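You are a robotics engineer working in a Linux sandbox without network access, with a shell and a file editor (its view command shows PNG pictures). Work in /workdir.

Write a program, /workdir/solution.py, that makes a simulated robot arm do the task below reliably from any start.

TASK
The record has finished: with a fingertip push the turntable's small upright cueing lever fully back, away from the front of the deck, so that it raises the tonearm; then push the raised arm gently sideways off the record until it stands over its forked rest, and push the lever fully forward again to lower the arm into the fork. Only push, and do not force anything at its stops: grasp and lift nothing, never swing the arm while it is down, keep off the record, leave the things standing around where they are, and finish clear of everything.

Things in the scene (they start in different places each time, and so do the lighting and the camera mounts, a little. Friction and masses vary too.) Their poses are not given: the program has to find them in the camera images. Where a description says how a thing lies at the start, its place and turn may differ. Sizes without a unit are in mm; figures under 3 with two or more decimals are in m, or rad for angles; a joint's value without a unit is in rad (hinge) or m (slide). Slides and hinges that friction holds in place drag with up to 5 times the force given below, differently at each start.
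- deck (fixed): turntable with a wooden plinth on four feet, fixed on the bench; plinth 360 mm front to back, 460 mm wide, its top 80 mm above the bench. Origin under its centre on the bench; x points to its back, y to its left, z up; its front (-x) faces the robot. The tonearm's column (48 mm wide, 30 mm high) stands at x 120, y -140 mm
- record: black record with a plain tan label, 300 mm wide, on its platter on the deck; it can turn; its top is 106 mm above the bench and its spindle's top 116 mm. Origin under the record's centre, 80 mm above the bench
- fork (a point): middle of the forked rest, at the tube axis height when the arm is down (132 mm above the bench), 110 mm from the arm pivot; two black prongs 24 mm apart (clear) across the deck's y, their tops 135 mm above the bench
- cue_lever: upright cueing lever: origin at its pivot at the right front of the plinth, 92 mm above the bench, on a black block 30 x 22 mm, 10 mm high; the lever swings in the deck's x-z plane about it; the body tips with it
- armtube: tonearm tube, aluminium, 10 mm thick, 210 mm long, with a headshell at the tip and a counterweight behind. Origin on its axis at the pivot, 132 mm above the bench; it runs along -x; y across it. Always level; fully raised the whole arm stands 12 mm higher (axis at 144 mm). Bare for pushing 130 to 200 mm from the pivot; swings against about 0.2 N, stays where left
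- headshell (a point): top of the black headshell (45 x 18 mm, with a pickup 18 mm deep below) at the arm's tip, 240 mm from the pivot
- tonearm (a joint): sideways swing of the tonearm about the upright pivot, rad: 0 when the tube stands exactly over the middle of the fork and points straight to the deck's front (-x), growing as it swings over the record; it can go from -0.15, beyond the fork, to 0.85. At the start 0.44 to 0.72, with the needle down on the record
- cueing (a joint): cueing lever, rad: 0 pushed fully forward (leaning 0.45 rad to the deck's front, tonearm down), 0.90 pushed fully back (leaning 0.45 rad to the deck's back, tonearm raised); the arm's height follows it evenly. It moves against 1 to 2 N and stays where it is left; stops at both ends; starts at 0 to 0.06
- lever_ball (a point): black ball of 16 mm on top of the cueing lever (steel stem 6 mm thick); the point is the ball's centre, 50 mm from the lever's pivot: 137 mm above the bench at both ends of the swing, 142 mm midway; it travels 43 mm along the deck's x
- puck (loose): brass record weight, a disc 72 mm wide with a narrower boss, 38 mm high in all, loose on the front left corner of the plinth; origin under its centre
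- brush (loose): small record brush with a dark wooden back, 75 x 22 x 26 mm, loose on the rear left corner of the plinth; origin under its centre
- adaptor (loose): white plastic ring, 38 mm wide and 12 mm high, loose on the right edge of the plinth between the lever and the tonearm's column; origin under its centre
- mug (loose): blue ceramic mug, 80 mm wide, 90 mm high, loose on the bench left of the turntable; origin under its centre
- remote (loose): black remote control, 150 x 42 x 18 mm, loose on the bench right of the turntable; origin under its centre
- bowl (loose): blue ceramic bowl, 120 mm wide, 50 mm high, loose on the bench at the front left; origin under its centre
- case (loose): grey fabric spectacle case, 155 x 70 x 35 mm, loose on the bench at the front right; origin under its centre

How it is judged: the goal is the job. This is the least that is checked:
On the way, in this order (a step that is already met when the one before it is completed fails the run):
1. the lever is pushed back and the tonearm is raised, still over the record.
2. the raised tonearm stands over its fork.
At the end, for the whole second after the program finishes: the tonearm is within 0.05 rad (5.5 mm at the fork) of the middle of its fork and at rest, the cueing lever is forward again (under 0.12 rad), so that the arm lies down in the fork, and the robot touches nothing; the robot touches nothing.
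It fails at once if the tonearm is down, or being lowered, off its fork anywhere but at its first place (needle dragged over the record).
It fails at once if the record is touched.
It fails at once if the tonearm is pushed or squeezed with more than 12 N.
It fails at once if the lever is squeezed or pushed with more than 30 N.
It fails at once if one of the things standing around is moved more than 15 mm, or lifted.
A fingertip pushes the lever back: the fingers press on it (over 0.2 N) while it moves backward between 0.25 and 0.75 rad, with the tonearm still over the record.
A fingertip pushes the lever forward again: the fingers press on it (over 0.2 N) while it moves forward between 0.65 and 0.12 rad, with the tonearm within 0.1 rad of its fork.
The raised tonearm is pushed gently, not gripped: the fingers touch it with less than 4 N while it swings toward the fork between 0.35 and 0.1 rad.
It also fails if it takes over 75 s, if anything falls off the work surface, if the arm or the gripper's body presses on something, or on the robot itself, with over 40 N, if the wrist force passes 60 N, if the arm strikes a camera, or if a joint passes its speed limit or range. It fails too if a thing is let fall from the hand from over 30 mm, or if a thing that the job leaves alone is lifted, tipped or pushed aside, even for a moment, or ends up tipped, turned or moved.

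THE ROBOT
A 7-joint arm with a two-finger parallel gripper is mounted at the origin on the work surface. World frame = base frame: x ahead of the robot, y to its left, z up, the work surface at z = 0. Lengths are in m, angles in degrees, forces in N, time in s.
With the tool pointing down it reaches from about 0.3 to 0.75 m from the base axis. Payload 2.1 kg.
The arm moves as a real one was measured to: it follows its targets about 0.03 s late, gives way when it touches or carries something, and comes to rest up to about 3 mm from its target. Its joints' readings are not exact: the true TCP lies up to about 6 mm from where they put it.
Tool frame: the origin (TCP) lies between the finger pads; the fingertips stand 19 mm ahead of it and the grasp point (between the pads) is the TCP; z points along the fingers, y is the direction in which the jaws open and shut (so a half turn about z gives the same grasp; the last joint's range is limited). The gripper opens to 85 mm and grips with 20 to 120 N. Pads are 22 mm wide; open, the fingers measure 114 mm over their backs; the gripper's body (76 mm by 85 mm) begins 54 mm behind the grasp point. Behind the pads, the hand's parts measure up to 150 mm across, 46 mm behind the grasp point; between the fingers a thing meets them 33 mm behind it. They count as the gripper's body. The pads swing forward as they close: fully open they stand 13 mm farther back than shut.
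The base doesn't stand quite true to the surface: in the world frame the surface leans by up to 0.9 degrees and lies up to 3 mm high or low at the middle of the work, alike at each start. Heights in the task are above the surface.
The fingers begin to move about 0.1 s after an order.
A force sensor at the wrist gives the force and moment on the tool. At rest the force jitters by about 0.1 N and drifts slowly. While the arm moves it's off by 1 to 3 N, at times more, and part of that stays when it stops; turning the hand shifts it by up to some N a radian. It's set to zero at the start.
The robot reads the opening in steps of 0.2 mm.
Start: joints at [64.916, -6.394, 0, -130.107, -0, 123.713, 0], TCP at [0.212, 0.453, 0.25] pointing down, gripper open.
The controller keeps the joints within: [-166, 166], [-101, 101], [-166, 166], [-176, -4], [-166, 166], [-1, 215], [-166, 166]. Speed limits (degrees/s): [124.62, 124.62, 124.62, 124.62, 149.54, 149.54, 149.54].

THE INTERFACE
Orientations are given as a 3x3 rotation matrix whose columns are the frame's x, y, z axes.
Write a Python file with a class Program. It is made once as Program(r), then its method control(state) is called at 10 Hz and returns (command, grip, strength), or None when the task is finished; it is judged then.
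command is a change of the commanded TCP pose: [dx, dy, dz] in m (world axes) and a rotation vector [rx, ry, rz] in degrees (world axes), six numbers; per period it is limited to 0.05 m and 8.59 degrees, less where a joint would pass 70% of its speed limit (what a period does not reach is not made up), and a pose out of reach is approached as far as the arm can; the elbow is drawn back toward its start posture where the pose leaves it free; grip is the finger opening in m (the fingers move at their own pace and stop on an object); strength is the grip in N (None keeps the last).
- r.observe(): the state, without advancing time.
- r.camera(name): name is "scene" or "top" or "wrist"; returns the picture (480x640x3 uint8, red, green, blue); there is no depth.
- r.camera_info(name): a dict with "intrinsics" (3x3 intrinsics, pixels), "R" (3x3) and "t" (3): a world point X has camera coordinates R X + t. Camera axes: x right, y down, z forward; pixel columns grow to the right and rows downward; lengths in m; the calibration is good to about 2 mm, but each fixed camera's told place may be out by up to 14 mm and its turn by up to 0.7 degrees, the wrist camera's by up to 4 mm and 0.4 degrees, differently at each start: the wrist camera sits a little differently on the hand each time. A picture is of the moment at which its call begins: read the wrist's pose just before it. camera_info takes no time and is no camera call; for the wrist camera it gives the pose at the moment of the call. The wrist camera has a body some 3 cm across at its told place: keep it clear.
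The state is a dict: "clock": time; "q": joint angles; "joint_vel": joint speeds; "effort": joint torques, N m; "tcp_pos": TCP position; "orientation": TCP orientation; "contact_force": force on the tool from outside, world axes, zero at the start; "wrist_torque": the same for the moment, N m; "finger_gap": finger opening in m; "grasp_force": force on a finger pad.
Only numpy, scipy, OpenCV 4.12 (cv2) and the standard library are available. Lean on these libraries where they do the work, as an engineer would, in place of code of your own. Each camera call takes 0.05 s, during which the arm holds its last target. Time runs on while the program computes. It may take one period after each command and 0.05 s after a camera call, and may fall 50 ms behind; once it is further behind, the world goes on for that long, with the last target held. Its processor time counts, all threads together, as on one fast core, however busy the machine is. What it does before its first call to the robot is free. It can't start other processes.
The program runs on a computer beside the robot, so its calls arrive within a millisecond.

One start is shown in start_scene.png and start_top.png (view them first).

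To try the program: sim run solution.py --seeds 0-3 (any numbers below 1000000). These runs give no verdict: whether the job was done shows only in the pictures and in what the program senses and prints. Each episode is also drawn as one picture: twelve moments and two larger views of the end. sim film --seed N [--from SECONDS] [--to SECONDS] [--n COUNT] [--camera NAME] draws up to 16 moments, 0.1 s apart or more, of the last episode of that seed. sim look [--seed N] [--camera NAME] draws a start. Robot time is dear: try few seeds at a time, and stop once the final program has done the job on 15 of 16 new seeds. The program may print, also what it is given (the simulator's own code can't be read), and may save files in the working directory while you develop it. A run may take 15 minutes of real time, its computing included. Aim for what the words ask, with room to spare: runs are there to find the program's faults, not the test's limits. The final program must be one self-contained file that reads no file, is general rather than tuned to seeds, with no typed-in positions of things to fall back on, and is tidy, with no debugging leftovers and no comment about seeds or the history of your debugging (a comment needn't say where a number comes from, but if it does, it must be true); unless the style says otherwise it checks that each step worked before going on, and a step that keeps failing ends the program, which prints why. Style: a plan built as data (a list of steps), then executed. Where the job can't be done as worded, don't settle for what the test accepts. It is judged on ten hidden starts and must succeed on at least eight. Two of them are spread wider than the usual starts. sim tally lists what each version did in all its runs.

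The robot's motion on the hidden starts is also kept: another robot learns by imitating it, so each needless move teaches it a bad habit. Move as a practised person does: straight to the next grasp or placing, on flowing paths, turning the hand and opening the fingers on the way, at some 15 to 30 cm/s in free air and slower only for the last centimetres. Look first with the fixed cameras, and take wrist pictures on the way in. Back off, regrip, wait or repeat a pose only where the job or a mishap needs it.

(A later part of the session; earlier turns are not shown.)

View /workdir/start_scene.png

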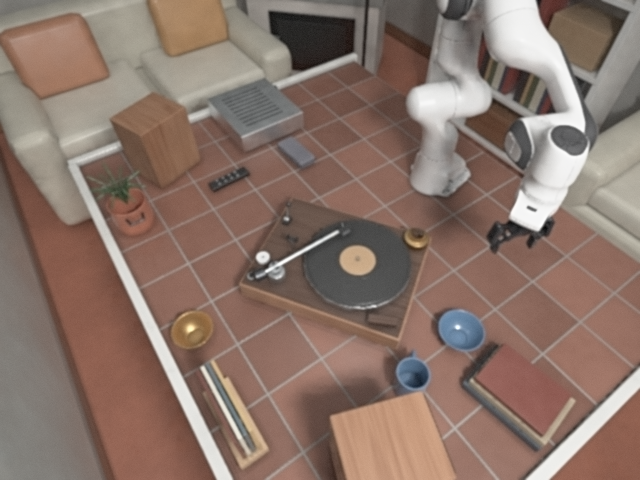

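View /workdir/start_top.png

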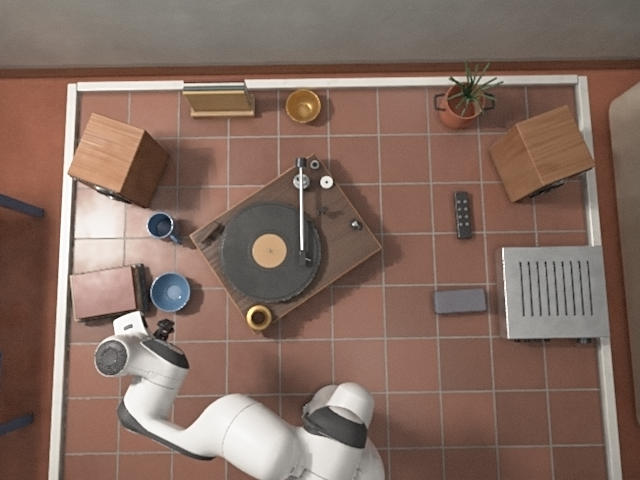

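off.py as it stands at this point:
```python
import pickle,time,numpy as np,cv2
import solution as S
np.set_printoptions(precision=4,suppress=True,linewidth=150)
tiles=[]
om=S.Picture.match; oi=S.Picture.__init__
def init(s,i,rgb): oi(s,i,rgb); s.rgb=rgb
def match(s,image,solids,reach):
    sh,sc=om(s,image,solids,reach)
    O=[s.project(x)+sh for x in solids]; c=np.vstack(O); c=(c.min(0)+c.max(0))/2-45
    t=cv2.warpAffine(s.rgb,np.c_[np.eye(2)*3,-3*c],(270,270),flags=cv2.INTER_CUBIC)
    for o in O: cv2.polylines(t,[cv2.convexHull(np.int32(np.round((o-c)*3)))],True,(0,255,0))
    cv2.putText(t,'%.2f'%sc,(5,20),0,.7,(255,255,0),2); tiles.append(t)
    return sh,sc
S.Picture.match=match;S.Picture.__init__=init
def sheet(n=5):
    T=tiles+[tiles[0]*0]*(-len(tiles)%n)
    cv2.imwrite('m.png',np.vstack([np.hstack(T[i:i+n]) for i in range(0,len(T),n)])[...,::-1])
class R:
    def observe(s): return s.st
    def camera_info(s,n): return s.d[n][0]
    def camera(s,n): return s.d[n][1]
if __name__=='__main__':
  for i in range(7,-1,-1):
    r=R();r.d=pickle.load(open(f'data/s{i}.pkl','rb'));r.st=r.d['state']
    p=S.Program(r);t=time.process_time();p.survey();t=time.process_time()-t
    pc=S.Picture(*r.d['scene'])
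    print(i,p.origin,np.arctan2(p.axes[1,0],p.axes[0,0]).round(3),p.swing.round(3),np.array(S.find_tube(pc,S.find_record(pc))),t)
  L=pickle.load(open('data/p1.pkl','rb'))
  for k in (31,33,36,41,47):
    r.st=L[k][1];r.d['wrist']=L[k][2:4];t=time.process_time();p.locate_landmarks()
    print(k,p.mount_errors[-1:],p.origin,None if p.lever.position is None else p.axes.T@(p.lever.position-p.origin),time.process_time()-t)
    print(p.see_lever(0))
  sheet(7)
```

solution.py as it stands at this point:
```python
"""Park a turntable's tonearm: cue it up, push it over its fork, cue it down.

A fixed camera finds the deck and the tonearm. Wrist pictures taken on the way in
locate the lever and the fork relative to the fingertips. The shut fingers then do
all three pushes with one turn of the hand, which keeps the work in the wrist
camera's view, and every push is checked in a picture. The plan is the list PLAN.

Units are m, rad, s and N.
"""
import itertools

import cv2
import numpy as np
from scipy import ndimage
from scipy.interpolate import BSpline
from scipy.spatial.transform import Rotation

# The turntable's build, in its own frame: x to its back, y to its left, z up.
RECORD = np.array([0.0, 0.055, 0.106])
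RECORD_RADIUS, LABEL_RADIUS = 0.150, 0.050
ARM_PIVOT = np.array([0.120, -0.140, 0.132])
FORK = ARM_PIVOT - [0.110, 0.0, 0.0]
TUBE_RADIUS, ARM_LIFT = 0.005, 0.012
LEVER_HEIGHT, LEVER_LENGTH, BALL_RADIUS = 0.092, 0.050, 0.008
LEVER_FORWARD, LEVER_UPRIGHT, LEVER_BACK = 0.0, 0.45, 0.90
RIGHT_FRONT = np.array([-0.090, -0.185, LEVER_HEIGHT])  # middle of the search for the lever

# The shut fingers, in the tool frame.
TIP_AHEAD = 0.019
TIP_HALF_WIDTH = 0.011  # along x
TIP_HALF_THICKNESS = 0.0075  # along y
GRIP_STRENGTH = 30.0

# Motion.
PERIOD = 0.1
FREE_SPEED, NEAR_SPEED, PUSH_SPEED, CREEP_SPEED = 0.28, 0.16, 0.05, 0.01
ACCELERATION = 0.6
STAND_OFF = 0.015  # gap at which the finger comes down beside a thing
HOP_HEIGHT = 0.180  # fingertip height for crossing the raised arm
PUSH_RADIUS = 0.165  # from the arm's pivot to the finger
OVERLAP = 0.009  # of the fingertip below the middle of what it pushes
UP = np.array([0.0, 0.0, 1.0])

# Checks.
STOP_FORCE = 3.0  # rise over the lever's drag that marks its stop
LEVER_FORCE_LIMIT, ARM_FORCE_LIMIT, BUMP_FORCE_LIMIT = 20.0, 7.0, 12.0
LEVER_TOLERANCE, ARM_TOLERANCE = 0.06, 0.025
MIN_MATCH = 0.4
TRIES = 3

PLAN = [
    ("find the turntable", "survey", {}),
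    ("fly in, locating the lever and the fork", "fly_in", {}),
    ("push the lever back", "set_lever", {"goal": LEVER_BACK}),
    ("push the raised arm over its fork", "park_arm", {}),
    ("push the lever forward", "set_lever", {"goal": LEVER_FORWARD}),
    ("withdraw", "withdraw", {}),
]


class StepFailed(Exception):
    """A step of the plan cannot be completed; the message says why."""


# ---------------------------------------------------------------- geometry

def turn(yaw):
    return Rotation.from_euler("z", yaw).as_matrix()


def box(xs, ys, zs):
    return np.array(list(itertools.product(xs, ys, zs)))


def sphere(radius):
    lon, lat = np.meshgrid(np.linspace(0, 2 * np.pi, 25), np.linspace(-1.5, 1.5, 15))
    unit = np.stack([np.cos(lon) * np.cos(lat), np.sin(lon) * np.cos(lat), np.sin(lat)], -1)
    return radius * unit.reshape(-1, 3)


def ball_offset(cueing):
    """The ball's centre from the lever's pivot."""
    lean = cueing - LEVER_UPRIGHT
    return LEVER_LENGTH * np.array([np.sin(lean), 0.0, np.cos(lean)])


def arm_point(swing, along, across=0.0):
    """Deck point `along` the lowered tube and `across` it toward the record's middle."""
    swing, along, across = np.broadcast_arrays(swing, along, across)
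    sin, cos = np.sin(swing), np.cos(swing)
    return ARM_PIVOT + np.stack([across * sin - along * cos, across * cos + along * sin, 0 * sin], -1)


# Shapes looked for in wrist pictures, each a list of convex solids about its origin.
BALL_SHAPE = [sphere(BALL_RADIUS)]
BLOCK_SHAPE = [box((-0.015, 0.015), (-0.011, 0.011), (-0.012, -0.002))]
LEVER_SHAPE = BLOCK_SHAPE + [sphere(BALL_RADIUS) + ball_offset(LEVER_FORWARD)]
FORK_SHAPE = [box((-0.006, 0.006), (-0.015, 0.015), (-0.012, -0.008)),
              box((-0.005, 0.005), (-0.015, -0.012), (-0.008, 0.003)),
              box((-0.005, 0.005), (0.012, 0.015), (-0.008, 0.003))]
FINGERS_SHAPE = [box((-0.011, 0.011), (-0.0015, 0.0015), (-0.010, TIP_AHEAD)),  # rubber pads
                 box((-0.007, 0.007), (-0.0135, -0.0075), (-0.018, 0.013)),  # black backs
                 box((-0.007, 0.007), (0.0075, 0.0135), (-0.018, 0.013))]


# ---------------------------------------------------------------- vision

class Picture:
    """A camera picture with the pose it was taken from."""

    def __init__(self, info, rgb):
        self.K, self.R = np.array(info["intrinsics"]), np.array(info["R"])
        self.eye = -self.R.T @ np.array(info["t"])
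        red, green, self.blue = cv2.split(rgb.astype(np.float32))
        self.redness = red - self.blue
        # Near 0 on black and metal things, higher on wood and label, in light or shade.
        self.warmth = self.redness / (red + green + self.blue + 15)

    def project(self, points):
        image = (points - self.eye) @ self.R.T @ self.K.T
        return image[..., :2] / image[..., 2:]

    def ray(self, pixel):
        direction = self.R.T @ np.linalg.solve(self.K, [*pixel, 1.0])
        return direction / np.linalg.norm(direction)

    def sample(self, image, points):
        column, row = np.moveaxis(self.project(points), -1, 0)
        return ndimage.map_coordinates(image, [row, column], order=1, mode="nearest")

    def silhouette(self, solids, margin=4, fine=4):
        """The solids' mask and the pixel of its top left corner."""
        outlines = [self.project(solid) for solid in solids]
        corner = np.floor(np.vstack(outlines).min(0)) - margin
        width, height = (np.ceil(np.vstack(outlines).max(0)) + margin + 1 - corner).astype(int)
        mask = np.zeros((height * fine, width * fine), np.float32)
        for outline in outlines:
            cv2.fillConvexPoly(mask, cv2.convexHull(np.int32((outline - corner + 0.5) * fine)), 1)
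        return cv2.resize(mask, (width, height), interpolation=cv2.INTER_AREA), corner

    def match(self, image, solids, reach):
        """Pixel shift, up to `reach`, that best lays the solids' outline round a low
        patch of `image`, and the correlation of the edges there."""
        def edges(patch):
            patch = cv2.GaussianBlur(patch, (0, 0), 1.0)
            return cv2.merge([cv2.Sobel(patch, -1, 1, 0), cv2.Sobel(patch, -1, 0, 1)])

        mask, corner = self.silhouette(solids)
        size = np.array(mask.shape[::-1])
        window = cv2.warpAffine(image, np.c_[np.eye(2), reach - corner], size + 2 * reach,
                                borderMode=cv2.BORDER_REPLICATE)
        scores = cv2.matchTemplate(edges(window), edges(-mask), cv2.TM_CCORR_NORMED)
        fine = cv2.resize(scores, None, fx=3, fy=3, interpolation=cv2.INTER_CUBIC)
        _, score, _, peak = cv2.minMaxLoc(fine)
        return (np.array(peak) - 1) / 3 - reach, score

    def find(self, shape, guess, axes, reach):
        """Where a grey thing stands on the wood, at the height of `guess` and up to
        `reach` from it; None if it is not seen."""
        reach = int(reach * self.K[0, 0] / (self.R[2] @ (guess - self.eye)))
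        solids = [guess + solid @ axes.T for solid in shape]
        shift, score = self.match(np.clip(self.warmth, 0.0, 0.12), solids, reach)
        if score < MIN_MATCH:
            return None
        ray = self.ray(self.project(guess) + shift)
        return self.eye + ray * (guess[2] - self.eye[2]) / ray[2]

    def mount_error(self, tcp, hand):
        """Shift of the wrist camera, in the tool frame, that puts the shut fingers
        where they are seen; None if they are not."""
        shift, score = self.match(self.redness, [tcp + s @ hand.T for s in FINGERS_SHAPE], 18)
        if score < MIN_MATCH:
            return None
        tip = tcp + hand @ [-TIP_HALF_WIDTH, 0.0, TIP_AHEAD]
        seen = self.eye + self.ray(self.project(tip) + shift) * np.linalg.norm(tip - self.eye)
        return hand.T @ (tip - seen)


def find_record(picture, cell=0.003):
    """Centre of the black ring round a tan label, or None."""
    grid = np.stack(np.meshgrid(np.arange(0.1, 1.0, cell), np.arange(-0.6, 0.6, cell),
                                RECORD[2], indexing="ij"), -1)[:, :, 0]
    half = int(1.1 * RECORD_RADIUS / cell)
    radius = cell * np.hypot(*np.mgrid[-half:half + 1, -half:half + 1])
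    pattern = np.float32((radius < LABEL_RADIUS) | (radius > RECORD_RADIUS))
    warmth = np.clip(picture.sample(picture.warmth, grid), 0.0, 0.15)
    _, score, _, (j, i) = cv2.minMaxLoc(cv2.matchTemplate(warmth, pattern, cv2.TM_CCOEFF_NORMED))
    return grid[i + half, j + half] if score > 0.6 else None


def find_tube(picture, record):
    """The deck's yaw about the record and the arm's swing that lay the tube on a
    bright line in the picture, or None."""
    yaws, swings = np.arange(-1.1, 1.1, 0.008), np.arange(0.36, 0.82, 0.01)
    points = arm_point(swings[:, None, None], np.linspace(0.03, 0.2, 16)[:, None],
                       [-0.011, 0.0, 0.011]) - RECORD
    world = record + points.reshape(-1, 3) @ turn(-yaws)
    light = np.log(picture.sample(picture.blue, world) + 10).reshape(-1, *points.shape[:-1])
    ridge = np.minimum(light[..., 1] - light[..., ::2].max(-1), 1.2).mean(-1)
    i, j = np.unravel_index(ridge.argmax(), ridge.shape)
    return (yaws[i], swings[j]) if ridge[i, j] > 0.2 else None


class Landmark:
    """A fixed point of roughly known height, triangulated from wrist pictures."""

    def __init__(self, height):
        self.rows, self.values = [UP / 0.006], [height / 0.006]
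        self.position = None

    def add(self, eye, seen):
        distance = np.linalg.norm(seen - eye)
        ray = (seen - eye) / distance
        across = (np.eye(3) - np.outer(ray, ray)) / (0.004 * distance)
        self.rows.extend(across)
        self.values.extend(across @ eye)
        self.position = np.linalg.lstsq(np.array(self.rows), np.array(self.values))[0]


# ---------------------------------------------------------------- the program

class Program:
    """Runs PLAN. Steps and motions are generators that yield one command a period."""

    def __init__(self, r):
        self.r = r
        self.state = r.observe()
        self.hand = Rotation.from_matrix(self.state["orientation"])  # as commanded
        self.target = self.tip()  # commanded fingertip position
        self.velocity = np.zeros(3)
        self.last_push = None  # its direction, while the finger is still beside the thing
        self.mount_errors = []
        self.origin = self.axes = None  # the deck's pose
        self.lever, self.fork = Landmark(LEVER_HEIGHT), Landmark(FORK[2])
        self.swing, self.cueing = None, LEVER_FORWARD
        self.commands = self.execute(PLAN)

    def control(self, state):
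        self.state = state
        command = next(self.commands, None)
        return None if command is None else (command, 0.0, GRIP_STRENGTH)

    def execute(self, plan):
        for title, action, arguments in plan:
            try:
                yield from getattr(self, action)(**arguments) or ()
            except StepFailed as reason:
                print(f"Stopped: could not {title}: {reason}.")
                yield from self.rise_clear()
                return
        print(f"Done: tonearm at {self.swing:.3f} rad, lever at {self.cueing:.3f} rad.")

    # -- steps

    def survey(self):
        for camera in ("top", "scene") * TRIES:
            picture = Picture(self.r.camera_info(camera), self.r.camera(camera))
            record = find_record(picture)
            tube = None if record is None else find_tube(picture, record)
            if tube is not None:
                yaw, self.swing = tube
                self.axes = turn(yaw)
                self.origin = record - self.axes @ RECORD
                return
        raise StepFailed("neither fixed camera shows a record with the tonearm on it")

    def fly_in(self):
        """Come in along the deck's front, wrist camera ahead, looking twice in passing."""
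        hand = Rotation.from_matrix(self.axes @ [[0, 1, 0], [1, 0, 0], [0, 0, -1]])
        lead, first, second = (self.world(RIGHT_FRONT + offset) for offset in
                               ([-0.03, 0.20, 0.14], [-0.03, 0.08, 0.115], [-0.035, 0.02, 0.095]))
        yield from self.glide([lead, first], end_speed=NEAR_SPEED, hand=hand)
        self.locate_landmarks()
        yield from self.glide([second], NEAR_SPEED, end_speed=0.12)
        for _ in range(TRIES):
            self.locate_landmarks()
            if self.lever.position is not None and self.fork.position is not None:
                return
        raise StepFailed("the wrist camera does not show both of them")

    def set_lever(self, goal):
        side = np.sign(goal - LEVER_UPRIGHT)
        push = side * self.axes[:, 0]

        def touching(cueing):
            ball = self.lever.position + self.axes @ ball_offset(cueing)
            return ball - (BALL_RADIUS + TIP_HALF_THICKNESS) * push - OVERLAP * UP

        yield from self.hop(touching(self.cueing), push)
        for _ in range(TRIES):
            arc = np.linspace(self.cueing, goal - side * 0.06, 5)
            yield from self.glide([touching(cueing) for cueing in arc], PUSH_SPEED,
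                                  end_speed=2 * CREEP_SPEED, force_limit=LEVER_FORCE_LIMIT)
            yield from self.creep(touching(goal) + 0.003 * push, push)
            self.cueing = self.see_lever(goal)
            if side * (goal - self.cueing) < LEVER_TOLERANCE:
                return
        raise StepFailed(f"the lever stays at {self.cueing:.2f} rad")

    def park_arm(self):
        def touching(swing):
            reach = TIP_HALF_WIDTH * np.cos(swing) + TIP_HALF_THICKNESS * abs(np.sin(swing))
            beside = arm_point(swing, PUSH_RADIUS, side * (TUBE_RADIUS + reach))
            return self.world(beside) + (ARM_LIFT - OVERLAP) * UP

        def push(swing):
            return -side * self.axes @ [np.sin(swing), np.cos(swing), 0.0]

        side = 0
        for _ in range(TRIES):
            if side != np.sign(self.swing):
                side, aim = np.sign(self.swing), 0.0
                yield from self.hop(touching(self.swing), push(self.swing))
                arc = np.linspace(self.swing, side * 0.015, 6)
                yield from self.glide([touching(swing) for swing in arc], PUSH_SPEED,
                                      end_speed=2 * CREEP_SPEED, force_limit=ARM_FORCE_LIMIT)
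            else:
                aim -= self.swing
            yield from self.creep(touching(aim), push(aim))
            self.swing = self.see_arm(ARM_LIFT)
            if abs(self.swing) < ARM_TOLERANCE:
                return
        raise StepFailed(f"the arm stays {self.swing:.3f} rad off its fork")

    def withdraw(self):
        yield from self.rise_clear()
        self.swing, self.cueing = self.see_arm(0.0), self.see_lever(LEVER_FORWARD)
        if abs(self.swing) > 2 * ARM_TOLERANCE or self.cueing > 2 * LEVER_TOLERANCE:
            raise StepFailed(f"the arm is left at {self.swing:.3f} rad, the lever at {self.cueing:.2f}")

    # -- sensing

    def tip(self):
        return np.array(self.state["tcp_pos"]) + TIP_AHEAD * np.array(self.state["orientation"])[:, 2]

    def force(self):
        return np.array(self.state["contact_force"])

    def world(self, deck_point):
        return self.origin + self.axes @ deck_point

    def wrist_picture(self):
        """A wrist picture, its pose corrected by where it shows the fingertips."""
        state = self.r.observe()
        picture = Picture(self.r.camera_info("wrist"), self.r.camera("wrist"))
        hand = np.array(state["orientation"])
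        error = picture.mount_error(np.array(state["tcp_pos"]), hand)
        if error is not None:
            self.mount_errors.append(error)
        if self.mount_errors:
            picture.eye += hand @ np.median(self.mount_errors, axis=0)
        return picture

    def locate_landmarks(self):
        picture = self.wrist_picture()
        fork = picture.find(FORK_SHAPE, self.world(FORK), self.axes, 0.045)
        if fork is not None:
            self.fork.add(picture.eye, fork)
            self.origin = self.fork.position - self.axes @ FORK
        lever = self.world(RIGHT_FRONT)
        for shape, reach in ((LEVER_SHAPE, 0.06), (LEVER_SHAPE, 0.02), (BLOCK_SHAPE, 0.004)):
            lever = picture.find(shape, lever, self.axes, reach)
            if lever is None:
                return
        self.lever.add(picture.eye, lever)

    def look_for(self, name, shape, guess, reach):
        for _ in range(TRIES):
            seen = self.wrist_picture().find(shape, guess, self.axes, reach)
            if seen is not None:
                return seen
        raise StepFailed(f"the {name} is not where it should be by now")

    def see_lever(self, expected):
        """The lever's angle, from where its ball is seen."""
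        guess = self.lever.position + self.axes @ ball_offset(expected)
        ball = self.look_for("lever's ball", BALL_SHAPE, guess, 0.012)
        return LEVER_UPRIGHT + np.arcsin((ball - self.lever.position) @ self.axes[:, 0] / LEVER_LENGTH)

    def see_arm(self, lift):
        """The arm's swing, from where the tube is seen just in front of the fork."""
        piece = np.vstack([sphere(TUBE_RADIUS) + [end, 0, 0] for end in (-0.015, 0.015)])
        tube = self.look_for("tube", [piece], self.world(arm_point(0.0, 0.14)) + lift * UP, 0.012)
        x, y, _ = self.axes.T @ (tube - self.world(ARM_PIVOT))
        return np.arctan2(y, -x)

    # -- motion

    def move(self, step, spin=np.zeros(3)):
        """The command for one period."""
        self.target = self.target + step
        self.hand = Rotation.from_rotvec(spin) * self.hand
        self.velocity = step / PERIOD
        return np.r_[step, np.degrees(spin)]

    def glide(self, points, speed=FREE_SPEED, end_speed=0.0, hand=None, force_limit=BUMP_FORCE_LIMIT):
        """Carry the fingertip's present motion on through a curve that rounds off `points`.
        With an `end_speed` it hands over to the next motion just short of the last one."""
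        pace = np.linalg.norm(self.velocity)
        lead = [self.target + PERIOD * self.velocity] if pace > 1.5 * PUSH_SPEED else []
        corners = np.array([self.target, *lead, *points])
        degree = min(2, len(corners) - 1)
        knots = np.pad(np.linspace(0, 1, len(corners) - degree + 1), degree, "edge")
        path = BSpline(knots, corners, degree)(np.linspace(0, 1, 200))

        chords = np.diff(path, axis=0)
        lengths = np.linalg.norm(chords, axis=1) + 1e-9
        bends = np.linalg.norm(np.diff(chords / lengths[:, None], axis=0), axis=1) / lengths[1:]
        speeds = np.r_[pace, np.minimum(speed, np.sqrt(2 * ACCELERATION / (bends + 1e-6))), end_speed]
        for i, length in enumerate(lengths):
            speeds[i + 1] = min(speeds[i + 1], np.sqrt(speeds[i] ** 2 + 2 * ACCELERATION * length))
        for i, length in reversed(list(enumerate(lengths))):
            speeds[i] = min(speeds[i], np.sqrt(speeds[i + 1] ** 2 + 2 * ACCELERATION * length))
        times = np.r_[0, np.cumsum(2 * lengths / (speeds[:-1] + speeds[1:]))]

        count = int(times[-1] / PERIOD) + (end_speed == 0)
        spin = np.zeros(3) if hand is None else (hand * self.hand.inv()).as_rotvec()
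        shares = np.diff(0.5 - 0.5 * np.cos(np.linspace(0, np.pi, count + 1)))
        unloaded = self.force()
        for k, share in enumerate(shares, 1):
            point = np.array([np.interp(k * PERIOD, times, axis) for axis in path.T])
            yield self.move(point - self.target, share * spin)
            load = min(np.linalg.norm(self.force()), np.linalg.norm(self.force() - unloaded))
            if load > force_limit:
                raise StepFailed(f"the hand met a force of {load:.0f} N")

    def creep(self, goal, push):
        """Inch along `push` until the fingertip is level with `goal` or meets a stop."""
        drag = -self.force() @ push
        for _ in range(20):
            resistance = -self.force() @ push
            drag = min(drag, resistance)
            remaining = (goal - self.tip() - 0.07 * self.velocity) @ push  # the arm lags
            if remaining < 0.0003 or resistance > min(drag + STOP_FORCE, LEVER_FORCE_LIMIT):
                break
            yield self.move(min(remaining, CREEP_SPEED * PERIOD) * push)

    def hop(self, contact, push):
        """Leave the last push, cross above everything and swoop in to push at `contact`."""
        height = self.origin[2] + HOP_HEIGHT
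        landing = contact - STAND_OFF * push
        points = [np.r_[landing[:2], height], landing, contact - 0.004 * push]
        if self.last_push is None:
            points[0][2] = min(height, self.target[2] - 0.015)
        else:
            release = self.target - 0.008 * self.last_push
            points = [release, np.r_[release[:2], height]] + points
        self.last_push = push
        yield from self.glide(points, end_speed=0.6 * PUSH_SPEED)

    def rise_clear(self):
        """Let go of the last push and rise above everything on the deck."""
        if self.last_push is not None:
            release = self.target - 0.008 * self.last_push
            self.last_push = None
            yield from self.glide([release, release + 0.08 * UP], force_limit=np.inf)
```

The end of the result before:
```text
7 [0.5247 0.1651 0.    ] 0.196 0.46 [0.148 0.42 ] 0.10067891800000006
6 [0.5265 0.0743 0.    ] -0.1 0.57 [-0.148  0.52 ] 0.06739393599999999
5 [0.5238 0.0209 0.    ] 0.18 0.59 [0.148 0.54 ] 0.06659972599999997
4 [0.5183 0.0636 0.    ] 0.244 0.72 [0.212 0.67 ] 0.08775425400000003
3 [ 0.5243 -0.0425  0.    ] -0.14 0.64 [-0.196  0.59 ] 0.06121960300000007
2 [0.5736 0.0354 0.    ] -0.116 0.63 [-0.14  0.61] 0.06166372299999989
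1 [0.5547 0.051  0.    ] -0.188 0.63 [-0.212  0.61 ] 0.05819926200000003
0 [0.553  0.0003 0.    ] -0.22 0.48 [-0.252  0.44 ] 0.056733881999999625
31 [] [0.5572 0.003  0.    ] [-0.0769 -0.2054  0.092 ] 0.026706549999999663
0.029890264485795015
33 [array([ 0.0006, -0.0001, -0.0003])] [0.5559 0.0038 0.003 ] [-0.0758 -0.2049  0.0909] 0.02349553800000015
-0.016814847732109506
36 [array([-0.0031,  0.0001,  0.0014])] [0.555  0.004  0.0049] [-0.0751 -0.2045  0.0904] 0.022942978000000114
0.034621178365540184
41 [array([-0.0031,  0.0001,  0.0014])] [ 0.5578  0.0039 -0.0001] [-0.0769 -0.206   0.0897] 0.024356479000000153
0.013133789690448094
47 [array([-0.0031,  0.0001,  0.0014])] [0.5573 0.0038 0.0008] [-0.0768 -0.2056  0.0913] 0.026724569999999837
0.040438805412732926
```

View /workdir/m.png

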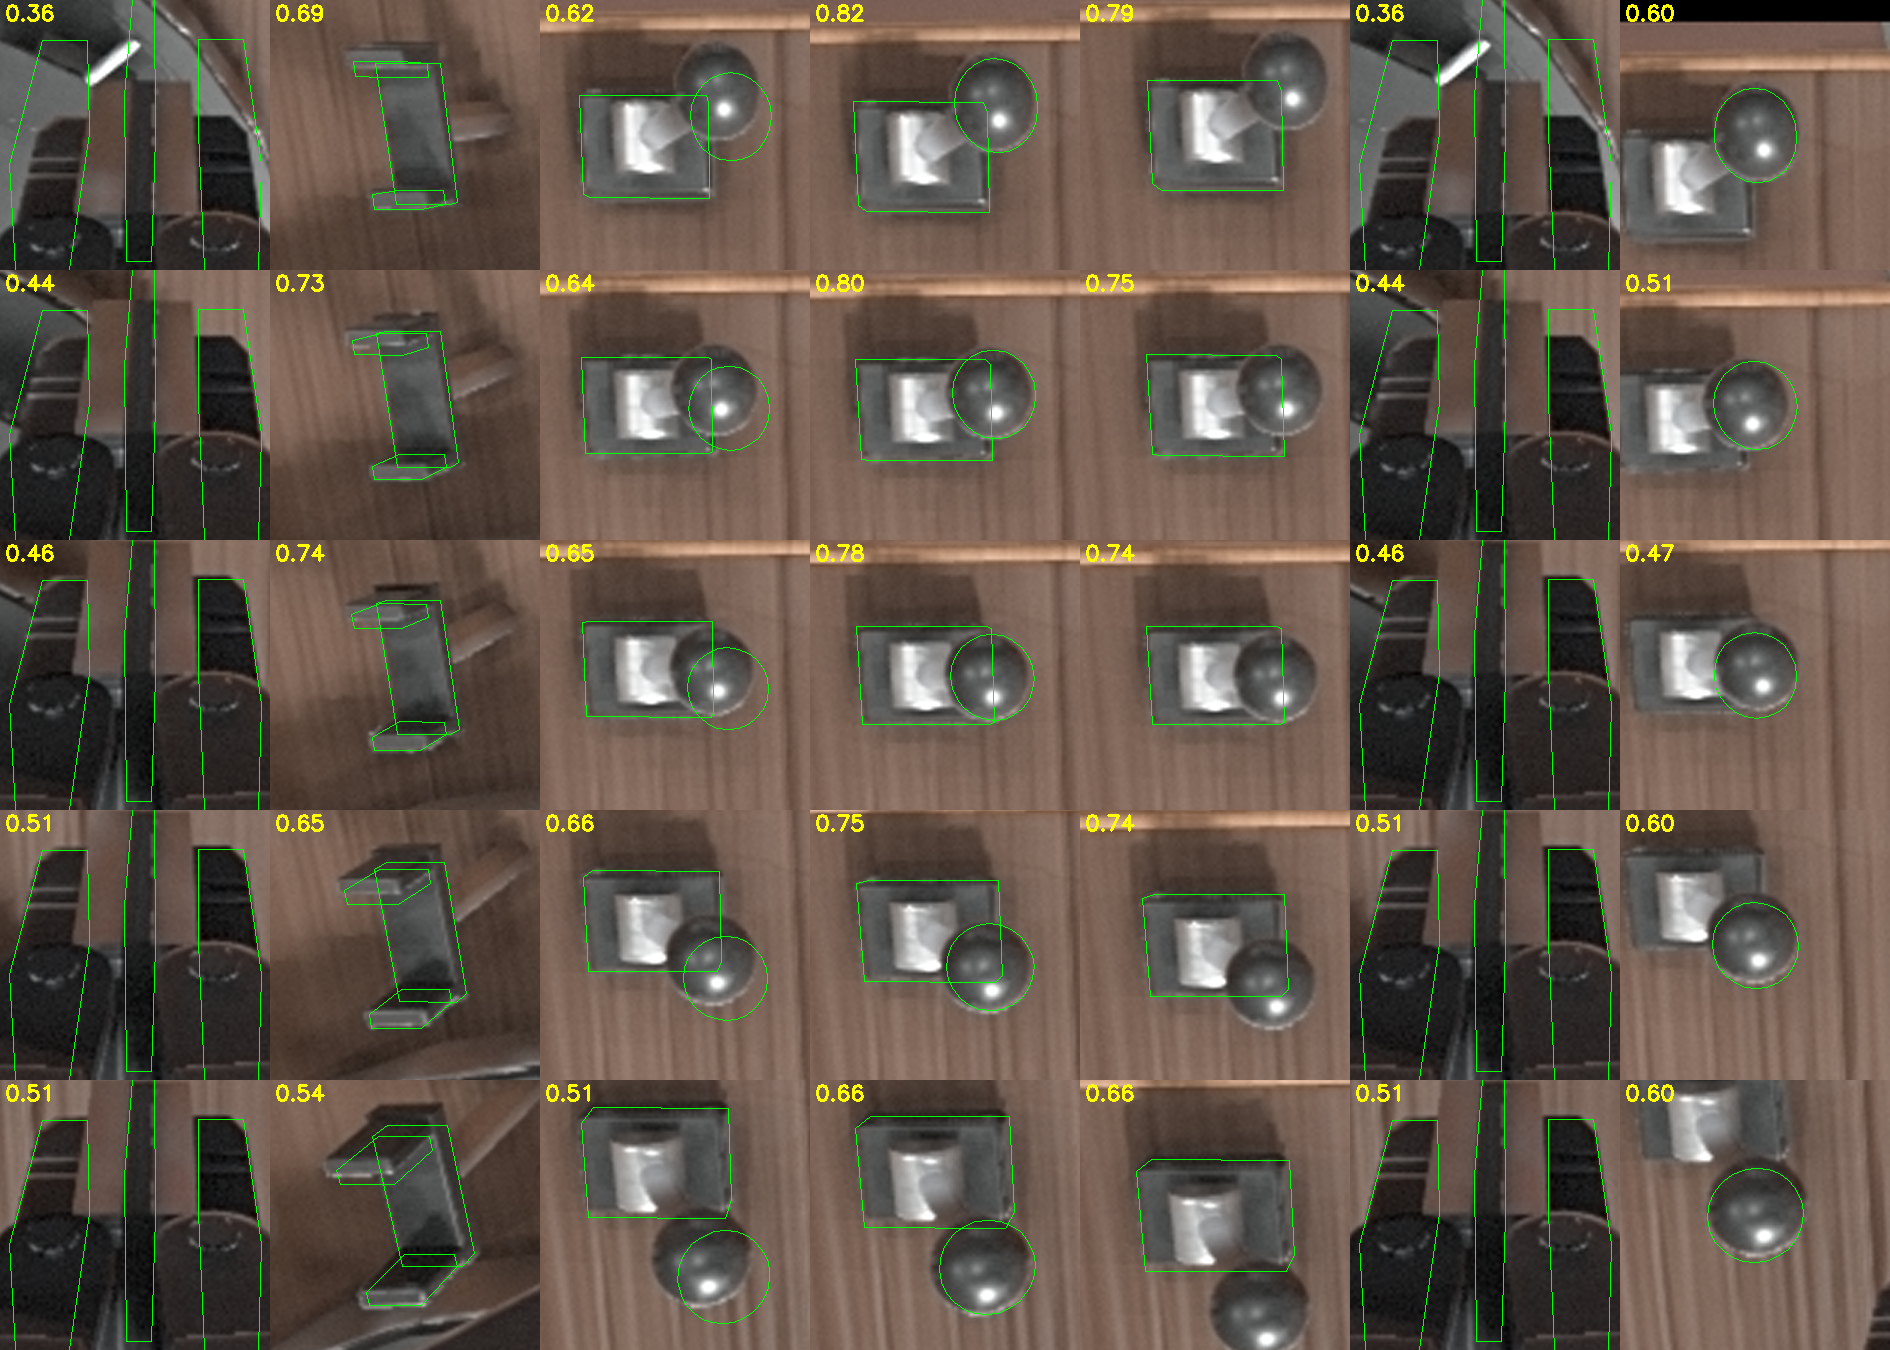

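```bash
cd /workdir; python3 - <<'E'
s=open('solution.py').read()
a=s.index('FINGERS_SHAPE = ');b=s.index('\n\n\n',a)
s=s[:a]+'''FINGERS_SHAPE = [box((-0.011, 0.011), (-0.0015, 0.0015), (-0.022, 0.0153)),  # their black parts
                 box((-0.011, 0.011), (-0.0135, 0.0135), (-0.022, -0.0185)),
                 box((-0.007, 0.007), (-0.0135, -0.007), (-0.022, 0.013)),
                 box((-0.007, 0.007), (0.007, 0.0135), (-0.022, 0.013))]'''+s[b:]
s=s.replace("box((-0.011, 0.011), (-0.0015","box((-0.011, -0.007), (-0.0015").replace("box((-0.011, 0.011), (-0.0135","box((-0.011, -0.007), (-0.0135").replace("box((-0.007, 0.007),","box((-0.007,),")
s=s.replace('''        red, green, self.blue = cv2.split(rgb.astype(np.float32))
        self.redness = red - self.blue
''','''        self.red, green, self.blue = cv2.split(rgb.astype(np.float32))
''').replace("self.redness / (red + green","(self.red - self.blue) / (self.red + green")
s=s.replace('''        shift, score = self.match(self.redness, [tcp + s @ hand.T for s in FINGERS_SHAPE], 18)
''','''        solids = [tcp + solid @ hand.T for solid in FINGERS_SHAPE]
        shift, score = self.match(np.minimum(self.red, 100), solids, reach=20)
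''')
open('solution.py','w').write(s)
E
cat > fit.py <<'E'
from off import *
import itertools
r=R();r.d=pickle.load(open('data/s0.pkl','rb'));r.st=r.d['state'];p=S.Program(r);p.survey()
L=pickle.load(open('data/p1.pkl','rb'));P=[]
for k in (30,33,41,44,47):
    r.st=L[k][1];r.d['wrist']=L[k][2:4];p.locate_landmarks();P.append(p.wrist_picture());print(p.mount_errors[-1:])
sheet(6)
res=[]
for bx,by,px,py,z0,dz in itertools.product((.005,.006,.007),(.016,.017,.018),(.005,.006),(.015,.016,.017),(-.005,-.007,-.009,-.011),(.002,.004)):
    sh=[S.box((-bx,bx),(-by,by),(z0-dz,z0)),S.box((-px,px),(-py,-.012),(z0,.003)),S.box((-px,px),(py,.012),(z0,.003))]
    res.append((np.mean([om(q,np.clip(q.warmth,0,.12),[p.fork.position+x@p.axes.T for x in sh],8)[1] for q in P]),bx,by,px,py,z0,dz))
print(np.array(sorted(res)[-8:]))
E
python3 fit.py
```

View /workdir/m.png

```text
[array([-0.0031,  0.    ,  0.0014])]
[array([-0.0033,  0.0001,  0.0014])]
[array([-0.0031,  0.0001,  0.0014])]
[array([-0.0031,  0.0001,  0.0014])]
[array([-0.0031,  0.0001,  0.0014])]
[[ 0.7402  0.006   0.016   0.005   0.016  -0.009   0.002 ]
 [ 0.7412  0.006   0.017   0.005   0.015  -0.009   0.002 ]
 [ 0.7428  0.005   0.017   0.006   0.016  -0.007   0.004 ]
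 [ 0.7439  0.006   0.016   0.006   0.016  -0.009   0.002 ]
 [ 0.748   0.005   0.017   0.006   0.015  -0.007   0.004 ]
 [ 0.7484  0.006   0.017   0.006   0.016  -0.009   0.002 ]
 [ 0.7498  0.006   0.017   0.005   0.016  -0.009   0.002 ]
 [ 0.7505  0.006   0.017   0.006   0.015  -0.009   0.002 ]]
```

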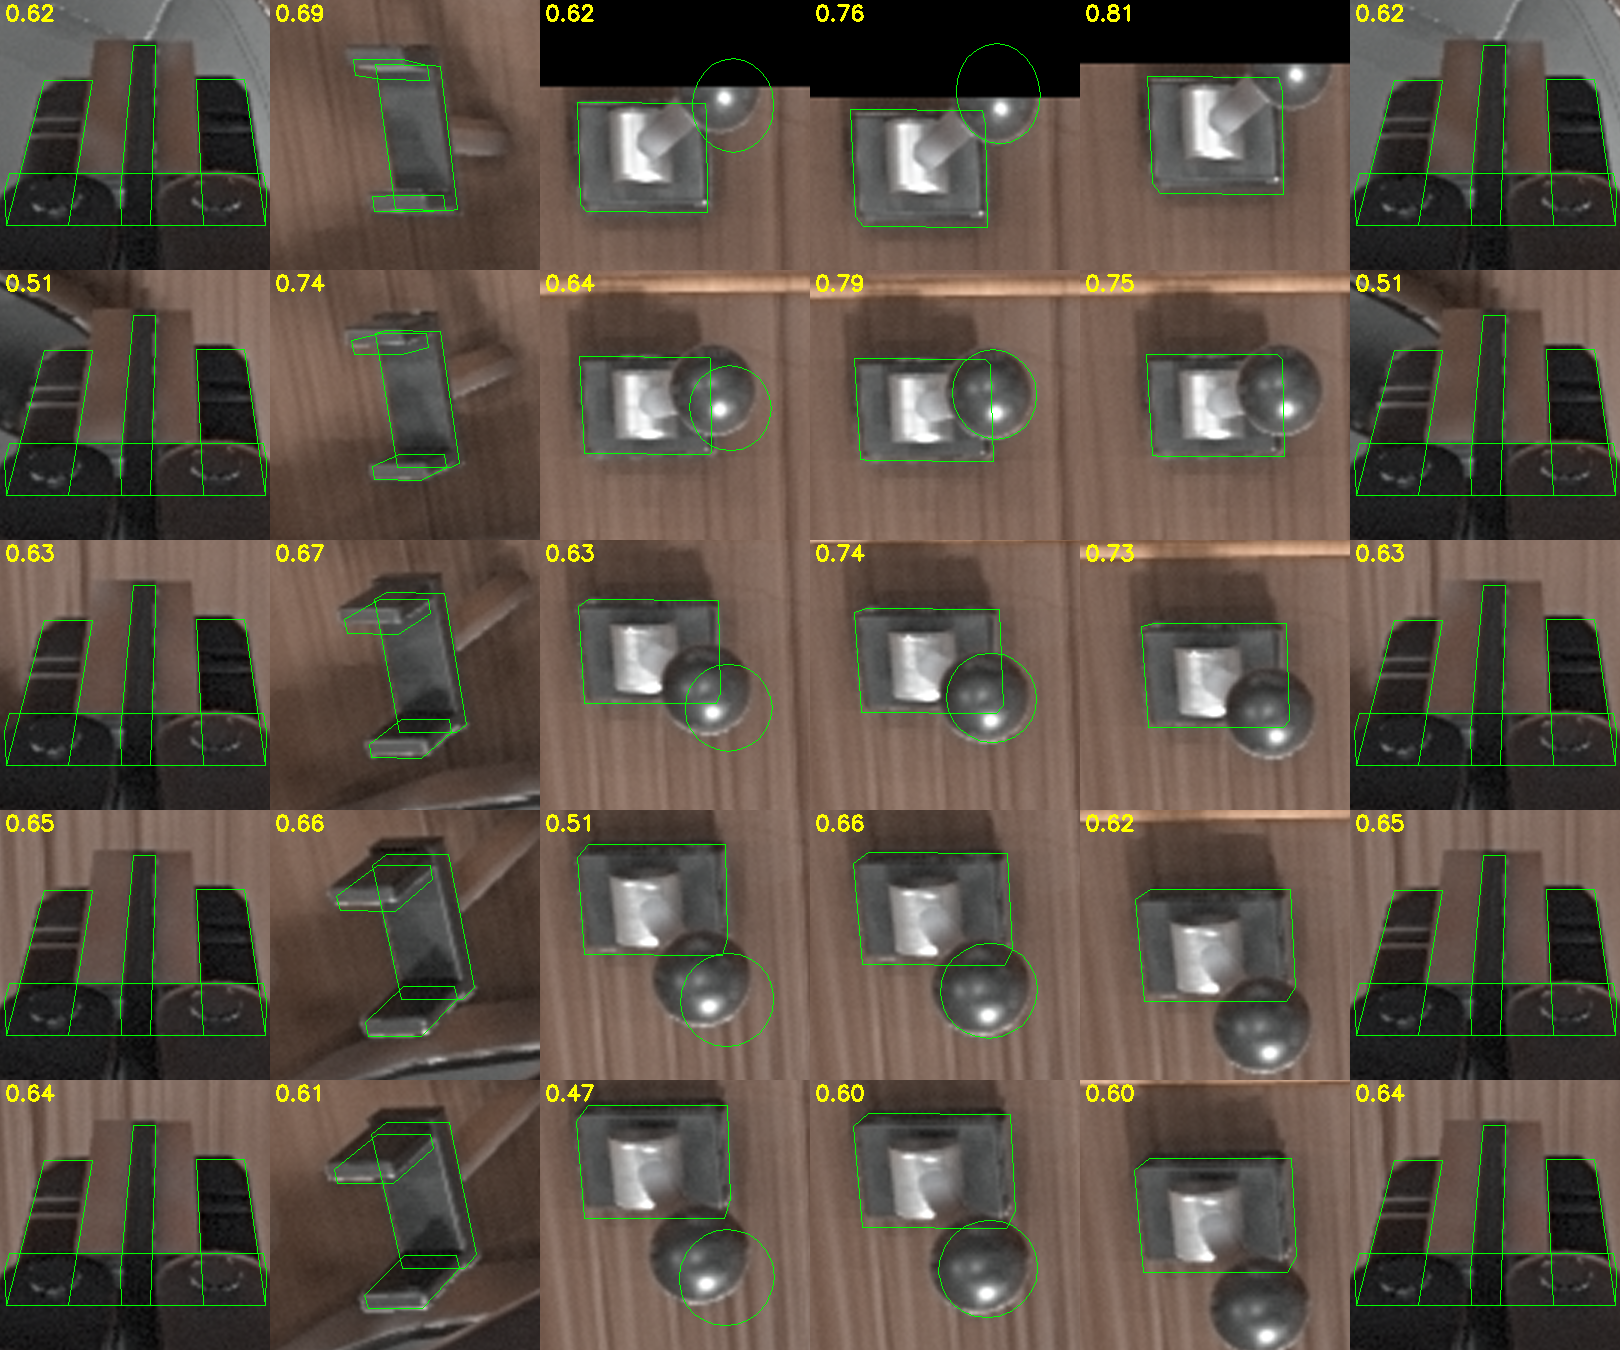

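```bash
cd /workdir; python3 - <<'E'
s=open('solution.py').read()
a=s.index('FORK_SHAPE = ');b=s.index('FINGERS_SHAPE = ')
s=s[:a]+'''FORK_SHAPE = [box((-0.006, 0.006), (-0.017, 0.017), (-0.011, -0.008)),
              box((-0.0055, 0.0055), (-0.0155, -0.012), (-0.008, 0.003)),
              box((-0.0055, 0.0055), (0.012, 0.0155), (-0.008, 0.003))]
'''+s[b:]
s=s.replace("def match(self, image, solids, reach):","def match(self, image, solids, reach, rows=slice(None)):")
s=s.replace('''patch of `image`, and the correlation of the edges there."""''','''patch of `image`, and the correlation of the edges there. Only the given `rows`
        of the silhouette count."""''')
s=s.replace("        size = np.array(mask.shape[::-1])\n","        mask = mask[rows]\n        size = np.array(mask.shape[::-1])\n")
s=s.replace("solids, reach=20)","solids, reach=20, rows=slice(-10))").replace("0.0153","0.0165")
open('solution.py','w').write(s)
s=open('off.py').read().replace("solids,reach):","solids,reach,**k):").replace("solids,reach)\n","solids,reach,**k)\n");open('off.py','w').write(s)
E
cat > logger.txt <<'E'

import pickle
np.set_printoptions(precision=4,suppress=True,linewidth=150)
class Rec:
    def __init__(s,r): s.r=r; s.pics=[]; s.observe=r.observe; s.camera_info=r.camera_info
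    def camera(s,n):
        st=s.r.observe(); c=s.r.camera_info(n); im=s.r.camera(n); s.pics.append((n,st,c,im)); return im
SC=[]
_m=Picture.match
def _mm(s,*a,**k):
    o=_m(s,*a,**k); SC.append(round(o[1],2)); return o
Picture.match=_mm
Base=Program
class Program(Base):
    def __init__(s,r): super().__init__(Rec(r)); s.log=[]
    def deck(s,p): return (1000*s.axes.T@(p-s.origin)).round(1)
    def say(s,*a): print('%.2f'%s.state['clock'],*a,SC); SC.clear()
    def locate_landmarks(s):
        super().locate_landmarks(); s.say('lm',s.origin,s.lever.position is not None and s.deck(s.lever.position),s.mount_errors[-1:])
    def see_lever(s,*a): v=super().see_lever(*a); s.say('lever %.3f'%v,s.deck(s.tip())-s.deck(s.lever.position+s.axes@ball_offset(v)),(s.axes.T@s.force()).round(1)); return v
    def see_arm(s,*a): v=super().see_arm(*a); s.say('arm %.3f (was %.2f)'%(v,s.swing),s.deck(s.tip())); return v
    def control(s,st):
        c=super().control(st); s.log.append((st,s.tip(),s.target.copy()))
        if c is None:
            k='%.5f'%s.r.camera_info('top')['t'][0]; print('log',k,'yaw %.2f'%np.arctan2(s.axes[1,0],s.axes[0,0]))
            pickle.dump((s.log,s.r.pics[:60],s.origin,s.axes),open('/workdir/data/r_%s.pkl'%k,'wb'))
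        return c
E
cat solution.py logger.txt - > probe2.py <<'E'
PLAN[2:]=[('probe','probe',{})]
def probe(s):
    x=s.axes[:,0]; T=lambda c,o:s.lever.position+s.axes@ball_offset(c)-.0155*x-o*UP
    yield from s.hop(T(0,.004)-.005*x,x)
    c=.03
    for o in (.004,.008,.012,.016,.020):
        yield from s.glide([T(c,o)-.009*x],.05)
        yield from s.glide([T(c+.04,o)],.02)
        for _ in range(3): yield np.zeros(6)
        c=s.see_lever(c+.08)
        yield from s.glide([T(c,o)-.009*x],.05)
    yield from s.glide([T(c,.009)-.009*x],.05)
    f0=s.force()
    for i in range(70):
        yield s.move(.001*x-.0001*UP)
        if -(s.force()-f0)@x>14: break
    s.see_lever(.9)
    yield from s.rise_clear()
    s.see_lever(.9)
Program.probe=probe
E
cat > trace.py <<'E'
import pickle,sys,numpy as np
np.set_printoptions(precision=1,suppress=True,linewidth=170,floatmode='fixed')
L,P,o,A=pickle.load(open(f'data/r_{sys.argv[1]}.pkl','rb'));pt=L[0][2]
for st,tip,tg in L:
    if float(sys.argv[2])<=st['clock']<=float(sys.argv[3]): print('%.2f'%st['clock'],A.T@(tip-o)*1e3,'err',A.T@(pt-tip)*1e3,'F',A.T@st['contact_force'],'v %.0f'%(np.linalg.norm(tg-pt)*1e4))
    pt=tg
E
sim run probe2.py --seeds 0; python3 trace.py 0.03459 0 99
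```

```text
seed 0: ran (8.2 s, 0.05 s of it while the program computed)
  peaks (forces smoothed over 0.04 s; joint_speed as a share of its limit): {'wrist_N': 9.71, 'joint_speed': 0.28}
  printed:
    2.40 lm [ 0.5562 -0.      0.    ] [ -76.6 -204.3   92. ] [array([-0.0031,  0.    ,  0.0014])] [0.61, 0.76, 0.61, 0.78, 0.75]
    2.85 lm [0.5534 0.0004 0.0044] [ -74.4 -203.4   90.4] [array([-0.0031,  0.0001,  0.0014])] [0.74, 0.74, 0.62, 0.74, 0.72]
    4.60 lever 0.200 [-23.2   1.3  -2.8] [-4.6  0.8  7.3] [0.66, 0.45]
    Stopped: could not probe: the lever's ball is not where it should be by now.
    log 0.03459 yaw -0.22
seed 0 drawn, picture: /workdir/pics/film_10_0.png
1 run
0.00 [-432.1  366.1  226.4] err [ 2.5 -2.8  0.0] F [0.0 0.0 0.0] v 0
0.20 [-431.5  365.7  226.3] err [ 1.9 -2.5  0.1] F [-1.0  0.7  0.1] v 84
0.30 [-427.4  361.5  226.0] err [ 3.3 -4.5  0.4] F [-1.1  0.8  0.2] v 149
0.40 [-418.1  351.5  226.1] err [ 3.9 -5.7  0.3] F [-1.4  0.7  0.4] v 210
0.50 [-404.7  336.5  226.8] err [ 4.3 -6.5 -0.4] F [-0.7  0.8  0.4] v 266
0.60 [-388.0  317.4  227.1] err [ 5.0 -7.6 -0.7] F [-1.5  0.4 -0.0] v 280
0.70 [-369.0  295.5  227.0] err [ 4.3 -6.9 -0.7] F [-1.0 -0.1  0.0] v 280
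0.80 [-350.7  273.7  227.0] err [ 4.0 -6.5 -0.8] F [-0.7  0.2 -0.6] v 280
0.90 [-333.1  252.6  226.7] err [ 4.3 -6.9 -0.7] F [-0.8 -0.5 -0.3] v 280
1.00 [-315.3  231.4  226.1] err [ 4.3 -7.4 -0.5] F [-0.2  0.6 -0.8] v 280
1.10 [-297.4  209.7  225.6] err [ 3.9 -7.5 -0.3] F [-0.1  0.3 -0.4] v 280
1.20 [-280.2  187.5  225.2] err [ 4.0 -7.4 -0.3] F [ 0.4  1.4 -0.4] v 280
1.30 [-263.2  165.4  224.7] err [ 4.0 -7.5 -0.5] F [-1.5 -0.1 -0.2] v 280
1.40 [-246.4  143.0  224.0] err [ 3.9 -7.5 -0.4] F [-0.6  1.7 -0.5] v 280
1.50 [-229.8  120.4  223.2] err [ 3.8 -7.5 -0.4] F [-0.2  1.4 -0.1] v 280
1.60 [-213.7   97.4  222.3] err [ 3.8 -7.5 -0.5] F [-0.5  1.3  0.4] v 280
1.70 [-198.9   73.8  220.8] err [ 4.5 -7.1 -0.1] F [-0.3  0.5 -0.4] v 280
1.80 [-184.9   49.9  220.0] err [ 5.5 -6.8 -0.6] F [-1.3  0.7 -0.4] v 280
1.90 [-170.7   26.0  219.3] err [ 5.5 -6.9 -1.5] F [0.1 0.2 0.3] v 280
2.00 [-157.0    1.6  217.1] err [ 5.2 -7.1 -1.2] F [-0.2  0.2  0.3] v 280
2.10 [-144.4  -23.0  214.5] err [ 4.6 -7.6 -1.0] F [-0.5  0.5  0.8] v 280
2.20 [-133.6  -48.6  211.8] err [ 3.9 -8.0 -1.3] F [-1.2 -0.2  0.2] v 262
2.30 [-125.6  -74.5  208.5] err [ 2.7 -7.2 -1.6] F [-0.3  1.0  0.8] v 203
2.40 [-121.6  -96.9  204.8] err [ 1.1 -4.6 -1.5] F [-0.1 -0.7 -0.9] v 160
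2.55 [-120.8 -110.3  202.5] err [ 0.9 -6.7 -2.9] F [-0.6  2.1  0.6] v 160
2.65 [-121.2 -124.3  197.9] err [ 0.4 -8.0 -3.1] F [0.2 1.3 0.4] v 160
2.75 [-122.6 -143.1  191.8] err [ 0.0 -4.1 -2.4] F [ 0.1  0.2 -1.1] v 156
2.85 [-125.1 -157.5  186.6] err [ 0.4 -4.2 -2.6] F [-0.1 -0.7  0.5] v 185
3.00 [-127.2 -169.8  181.4] err [-0.3 -9.0 -3.8] F [-0.3  1.6  1.2] v 175
3.10 [-129.9 -187.7  174.6] err [-0.3 -7.2 -3.5] F [0.4 1.7 0.6] v 153
3.20 [-133.0 -204.1  164.8] err [ 1.5  1.4 -6.8] F [-1.0 -3.0  1.0] v 168
3.30 [-133.9 -205.2  149.2] err [ 3.0  1.8 -8.0] F [-0.8 -1.3  0.6] v 106
3.40 [-129.7 -201.5  133.2] err [ 4.7 -1.9 -0.8] F [-1.4  0.3 -0.9] v 50
3.50 [-123.1 -201.2  126.6] err [ 1.2 -2.2  1.9] F [ 0.3  0.8 -1.4] v 30
3.60 [-119.4 -202.5  128.2] err [-0.0 -0.9  1.9] F [-0.7  0.0 -0.7] v 20
3.70 [-118.7 -203.3  131.3] err [-0.7 -0.1  0.8] F [-0.3 -0.4  0.1] v 20
3.80 [-118.5 -202.6  132.6] err [ 1.2 -0.8 -0.4] F [-0.4 -0.1 -0.0] v 20
3.90 [-116.9 -202.1  133.0] err [ 1.6 -1.3 -0.7] F [-1.3 -0.2  0.0] v 20
4.00 [-116.3 -202.1  133.1] err [ 2.9 -1.3 -0.6] F [-5.2  0.5  3.6] v 20
4.10 [-114.1 -202.1  134.1] err [ 2.8 -1.3 -1.5] F [-5.2  0.3  5.8] v 20
4.20 [-112.1 -202.1  135.0] err [ 2.8 -1.3 -2.3] F [-5.2  0.5  7.1] v 9
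4.30 [-110.4 -202.0  135.7] err [ 1.9 -1.3 -2.9] F [-5.2  0.6  8.2] v 0
4.40 [-109.9 -202.0  135.9] err [ 1.4 -1.3 -3.1] F [-5.6  0.7  8.0] v 0
4.50 [-109.9 -202.1  136.0] err [ 1.5 -1.3 -3.1] F [-4.9  0.7  7.7] v 0
4.60 [-110.0 -202.1  136.0] err [ 1.5 -1.3 -3.1] F [-4.6  0.8  7.3] v 30
4.75 [-110.1 -202.2  136.1] err [-0.8 -1.2 -1.5] F [-2.6  0.9  5.0] v 5
4.85 [-111.1 -202.4  135.7] err [-0.2 -0.9 -0.8] F [-0.3 -0.2 -0.2] v 31
4.95 [-112.3 -202.7  134.4] err [ 1.0 -0.6 -2.6] F [-0.5  0.1  0.3] v 9
5.05 [-112.2 -202.7  132.0] err [ 0.9 -0.7 -1.2] F [-0.5 -0.2 -0.2] v 19
5.15 [-111.4 -202.3  130.9] err [ 2.1 -1.0  0.0] F [-1.4 -0.4 -0.4] v 20
5.25 [-110.1 -202.4  131.3] err [ 2.7 -0.9 -0.3] F [-3.0 -0.3  1.7] v 20
5.35 [-108.0 -202.4  131.9] err [ 2.6 -1.0 -0.8] F [-3.4  0.5  3.4] v 20
5.45 [-105.7 -202.3  132.7] err [ 2.3 -1.1 -1.5] F [-3.3  0.1  3.5] v 20
5.55 [-103.7 -202.4  132.6] err [ 2.3 -1.0 -1.3] F [-2.9  0.2  3.1] v 11
5.65 [-102.2 -202.4  132.0] err [ 1.9 -1.0 -0.7] F [-2.9  0.2  2.4] v 0
5.75 [-101.6 -202.4  132.0] err [ 1.2 -0.9 -0.7] F [-2.3  0.1  1.9] v 0
5.85 [-101.6 -202.5  132.1] err [ 1.2 -0.9 -0.8] F [-2.2  0.2  1.0] v 0
5.95 [-101.6 -202.5  132.1] err [ 1.2 -0.9 -0.8] F [-2.1  0.2  1.3] v 38
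6.20 [-101.8 -202.5  132.4] err [-1.3 -0.9  1.7] F [-0.4  0.1 -0.5] v 100
6.30 [-102.6 -202.4  137.5] err [-2.8 -0.9  6.3] F [-0.5 -0.9 -1.5] v 160
6.40 [-105.0 -201.9  152.1] err [-2.0 -1.5  7.6] F [-0.7  0.1 -1.9] v 207
6.50 [-106.7 -202.0  173.6] err [-1.2 -1.4  6.7] F [-1.6 -0.6 -0.9] v 163
6.60 [-107.6 -202.0  194.4] err [-0.7 -1.4  2.3] F [-0.7 -0.6  0.8] v 103
6.70 [-108.1 -201.9  206.5] err [-0.3 -1.5  0.4] F [0.5 0.2 1.3] v 41
6.80 [-108.0 -202.1  210.7] err [-0.3 -1.3  0.3] F [-0.6 -0.1  0.3] v 3
6.90 [-108.1 -202.4  211.2] err [-0.3 -0.9  0.1] F [-0.6 -0.1  0.0] v 0
```

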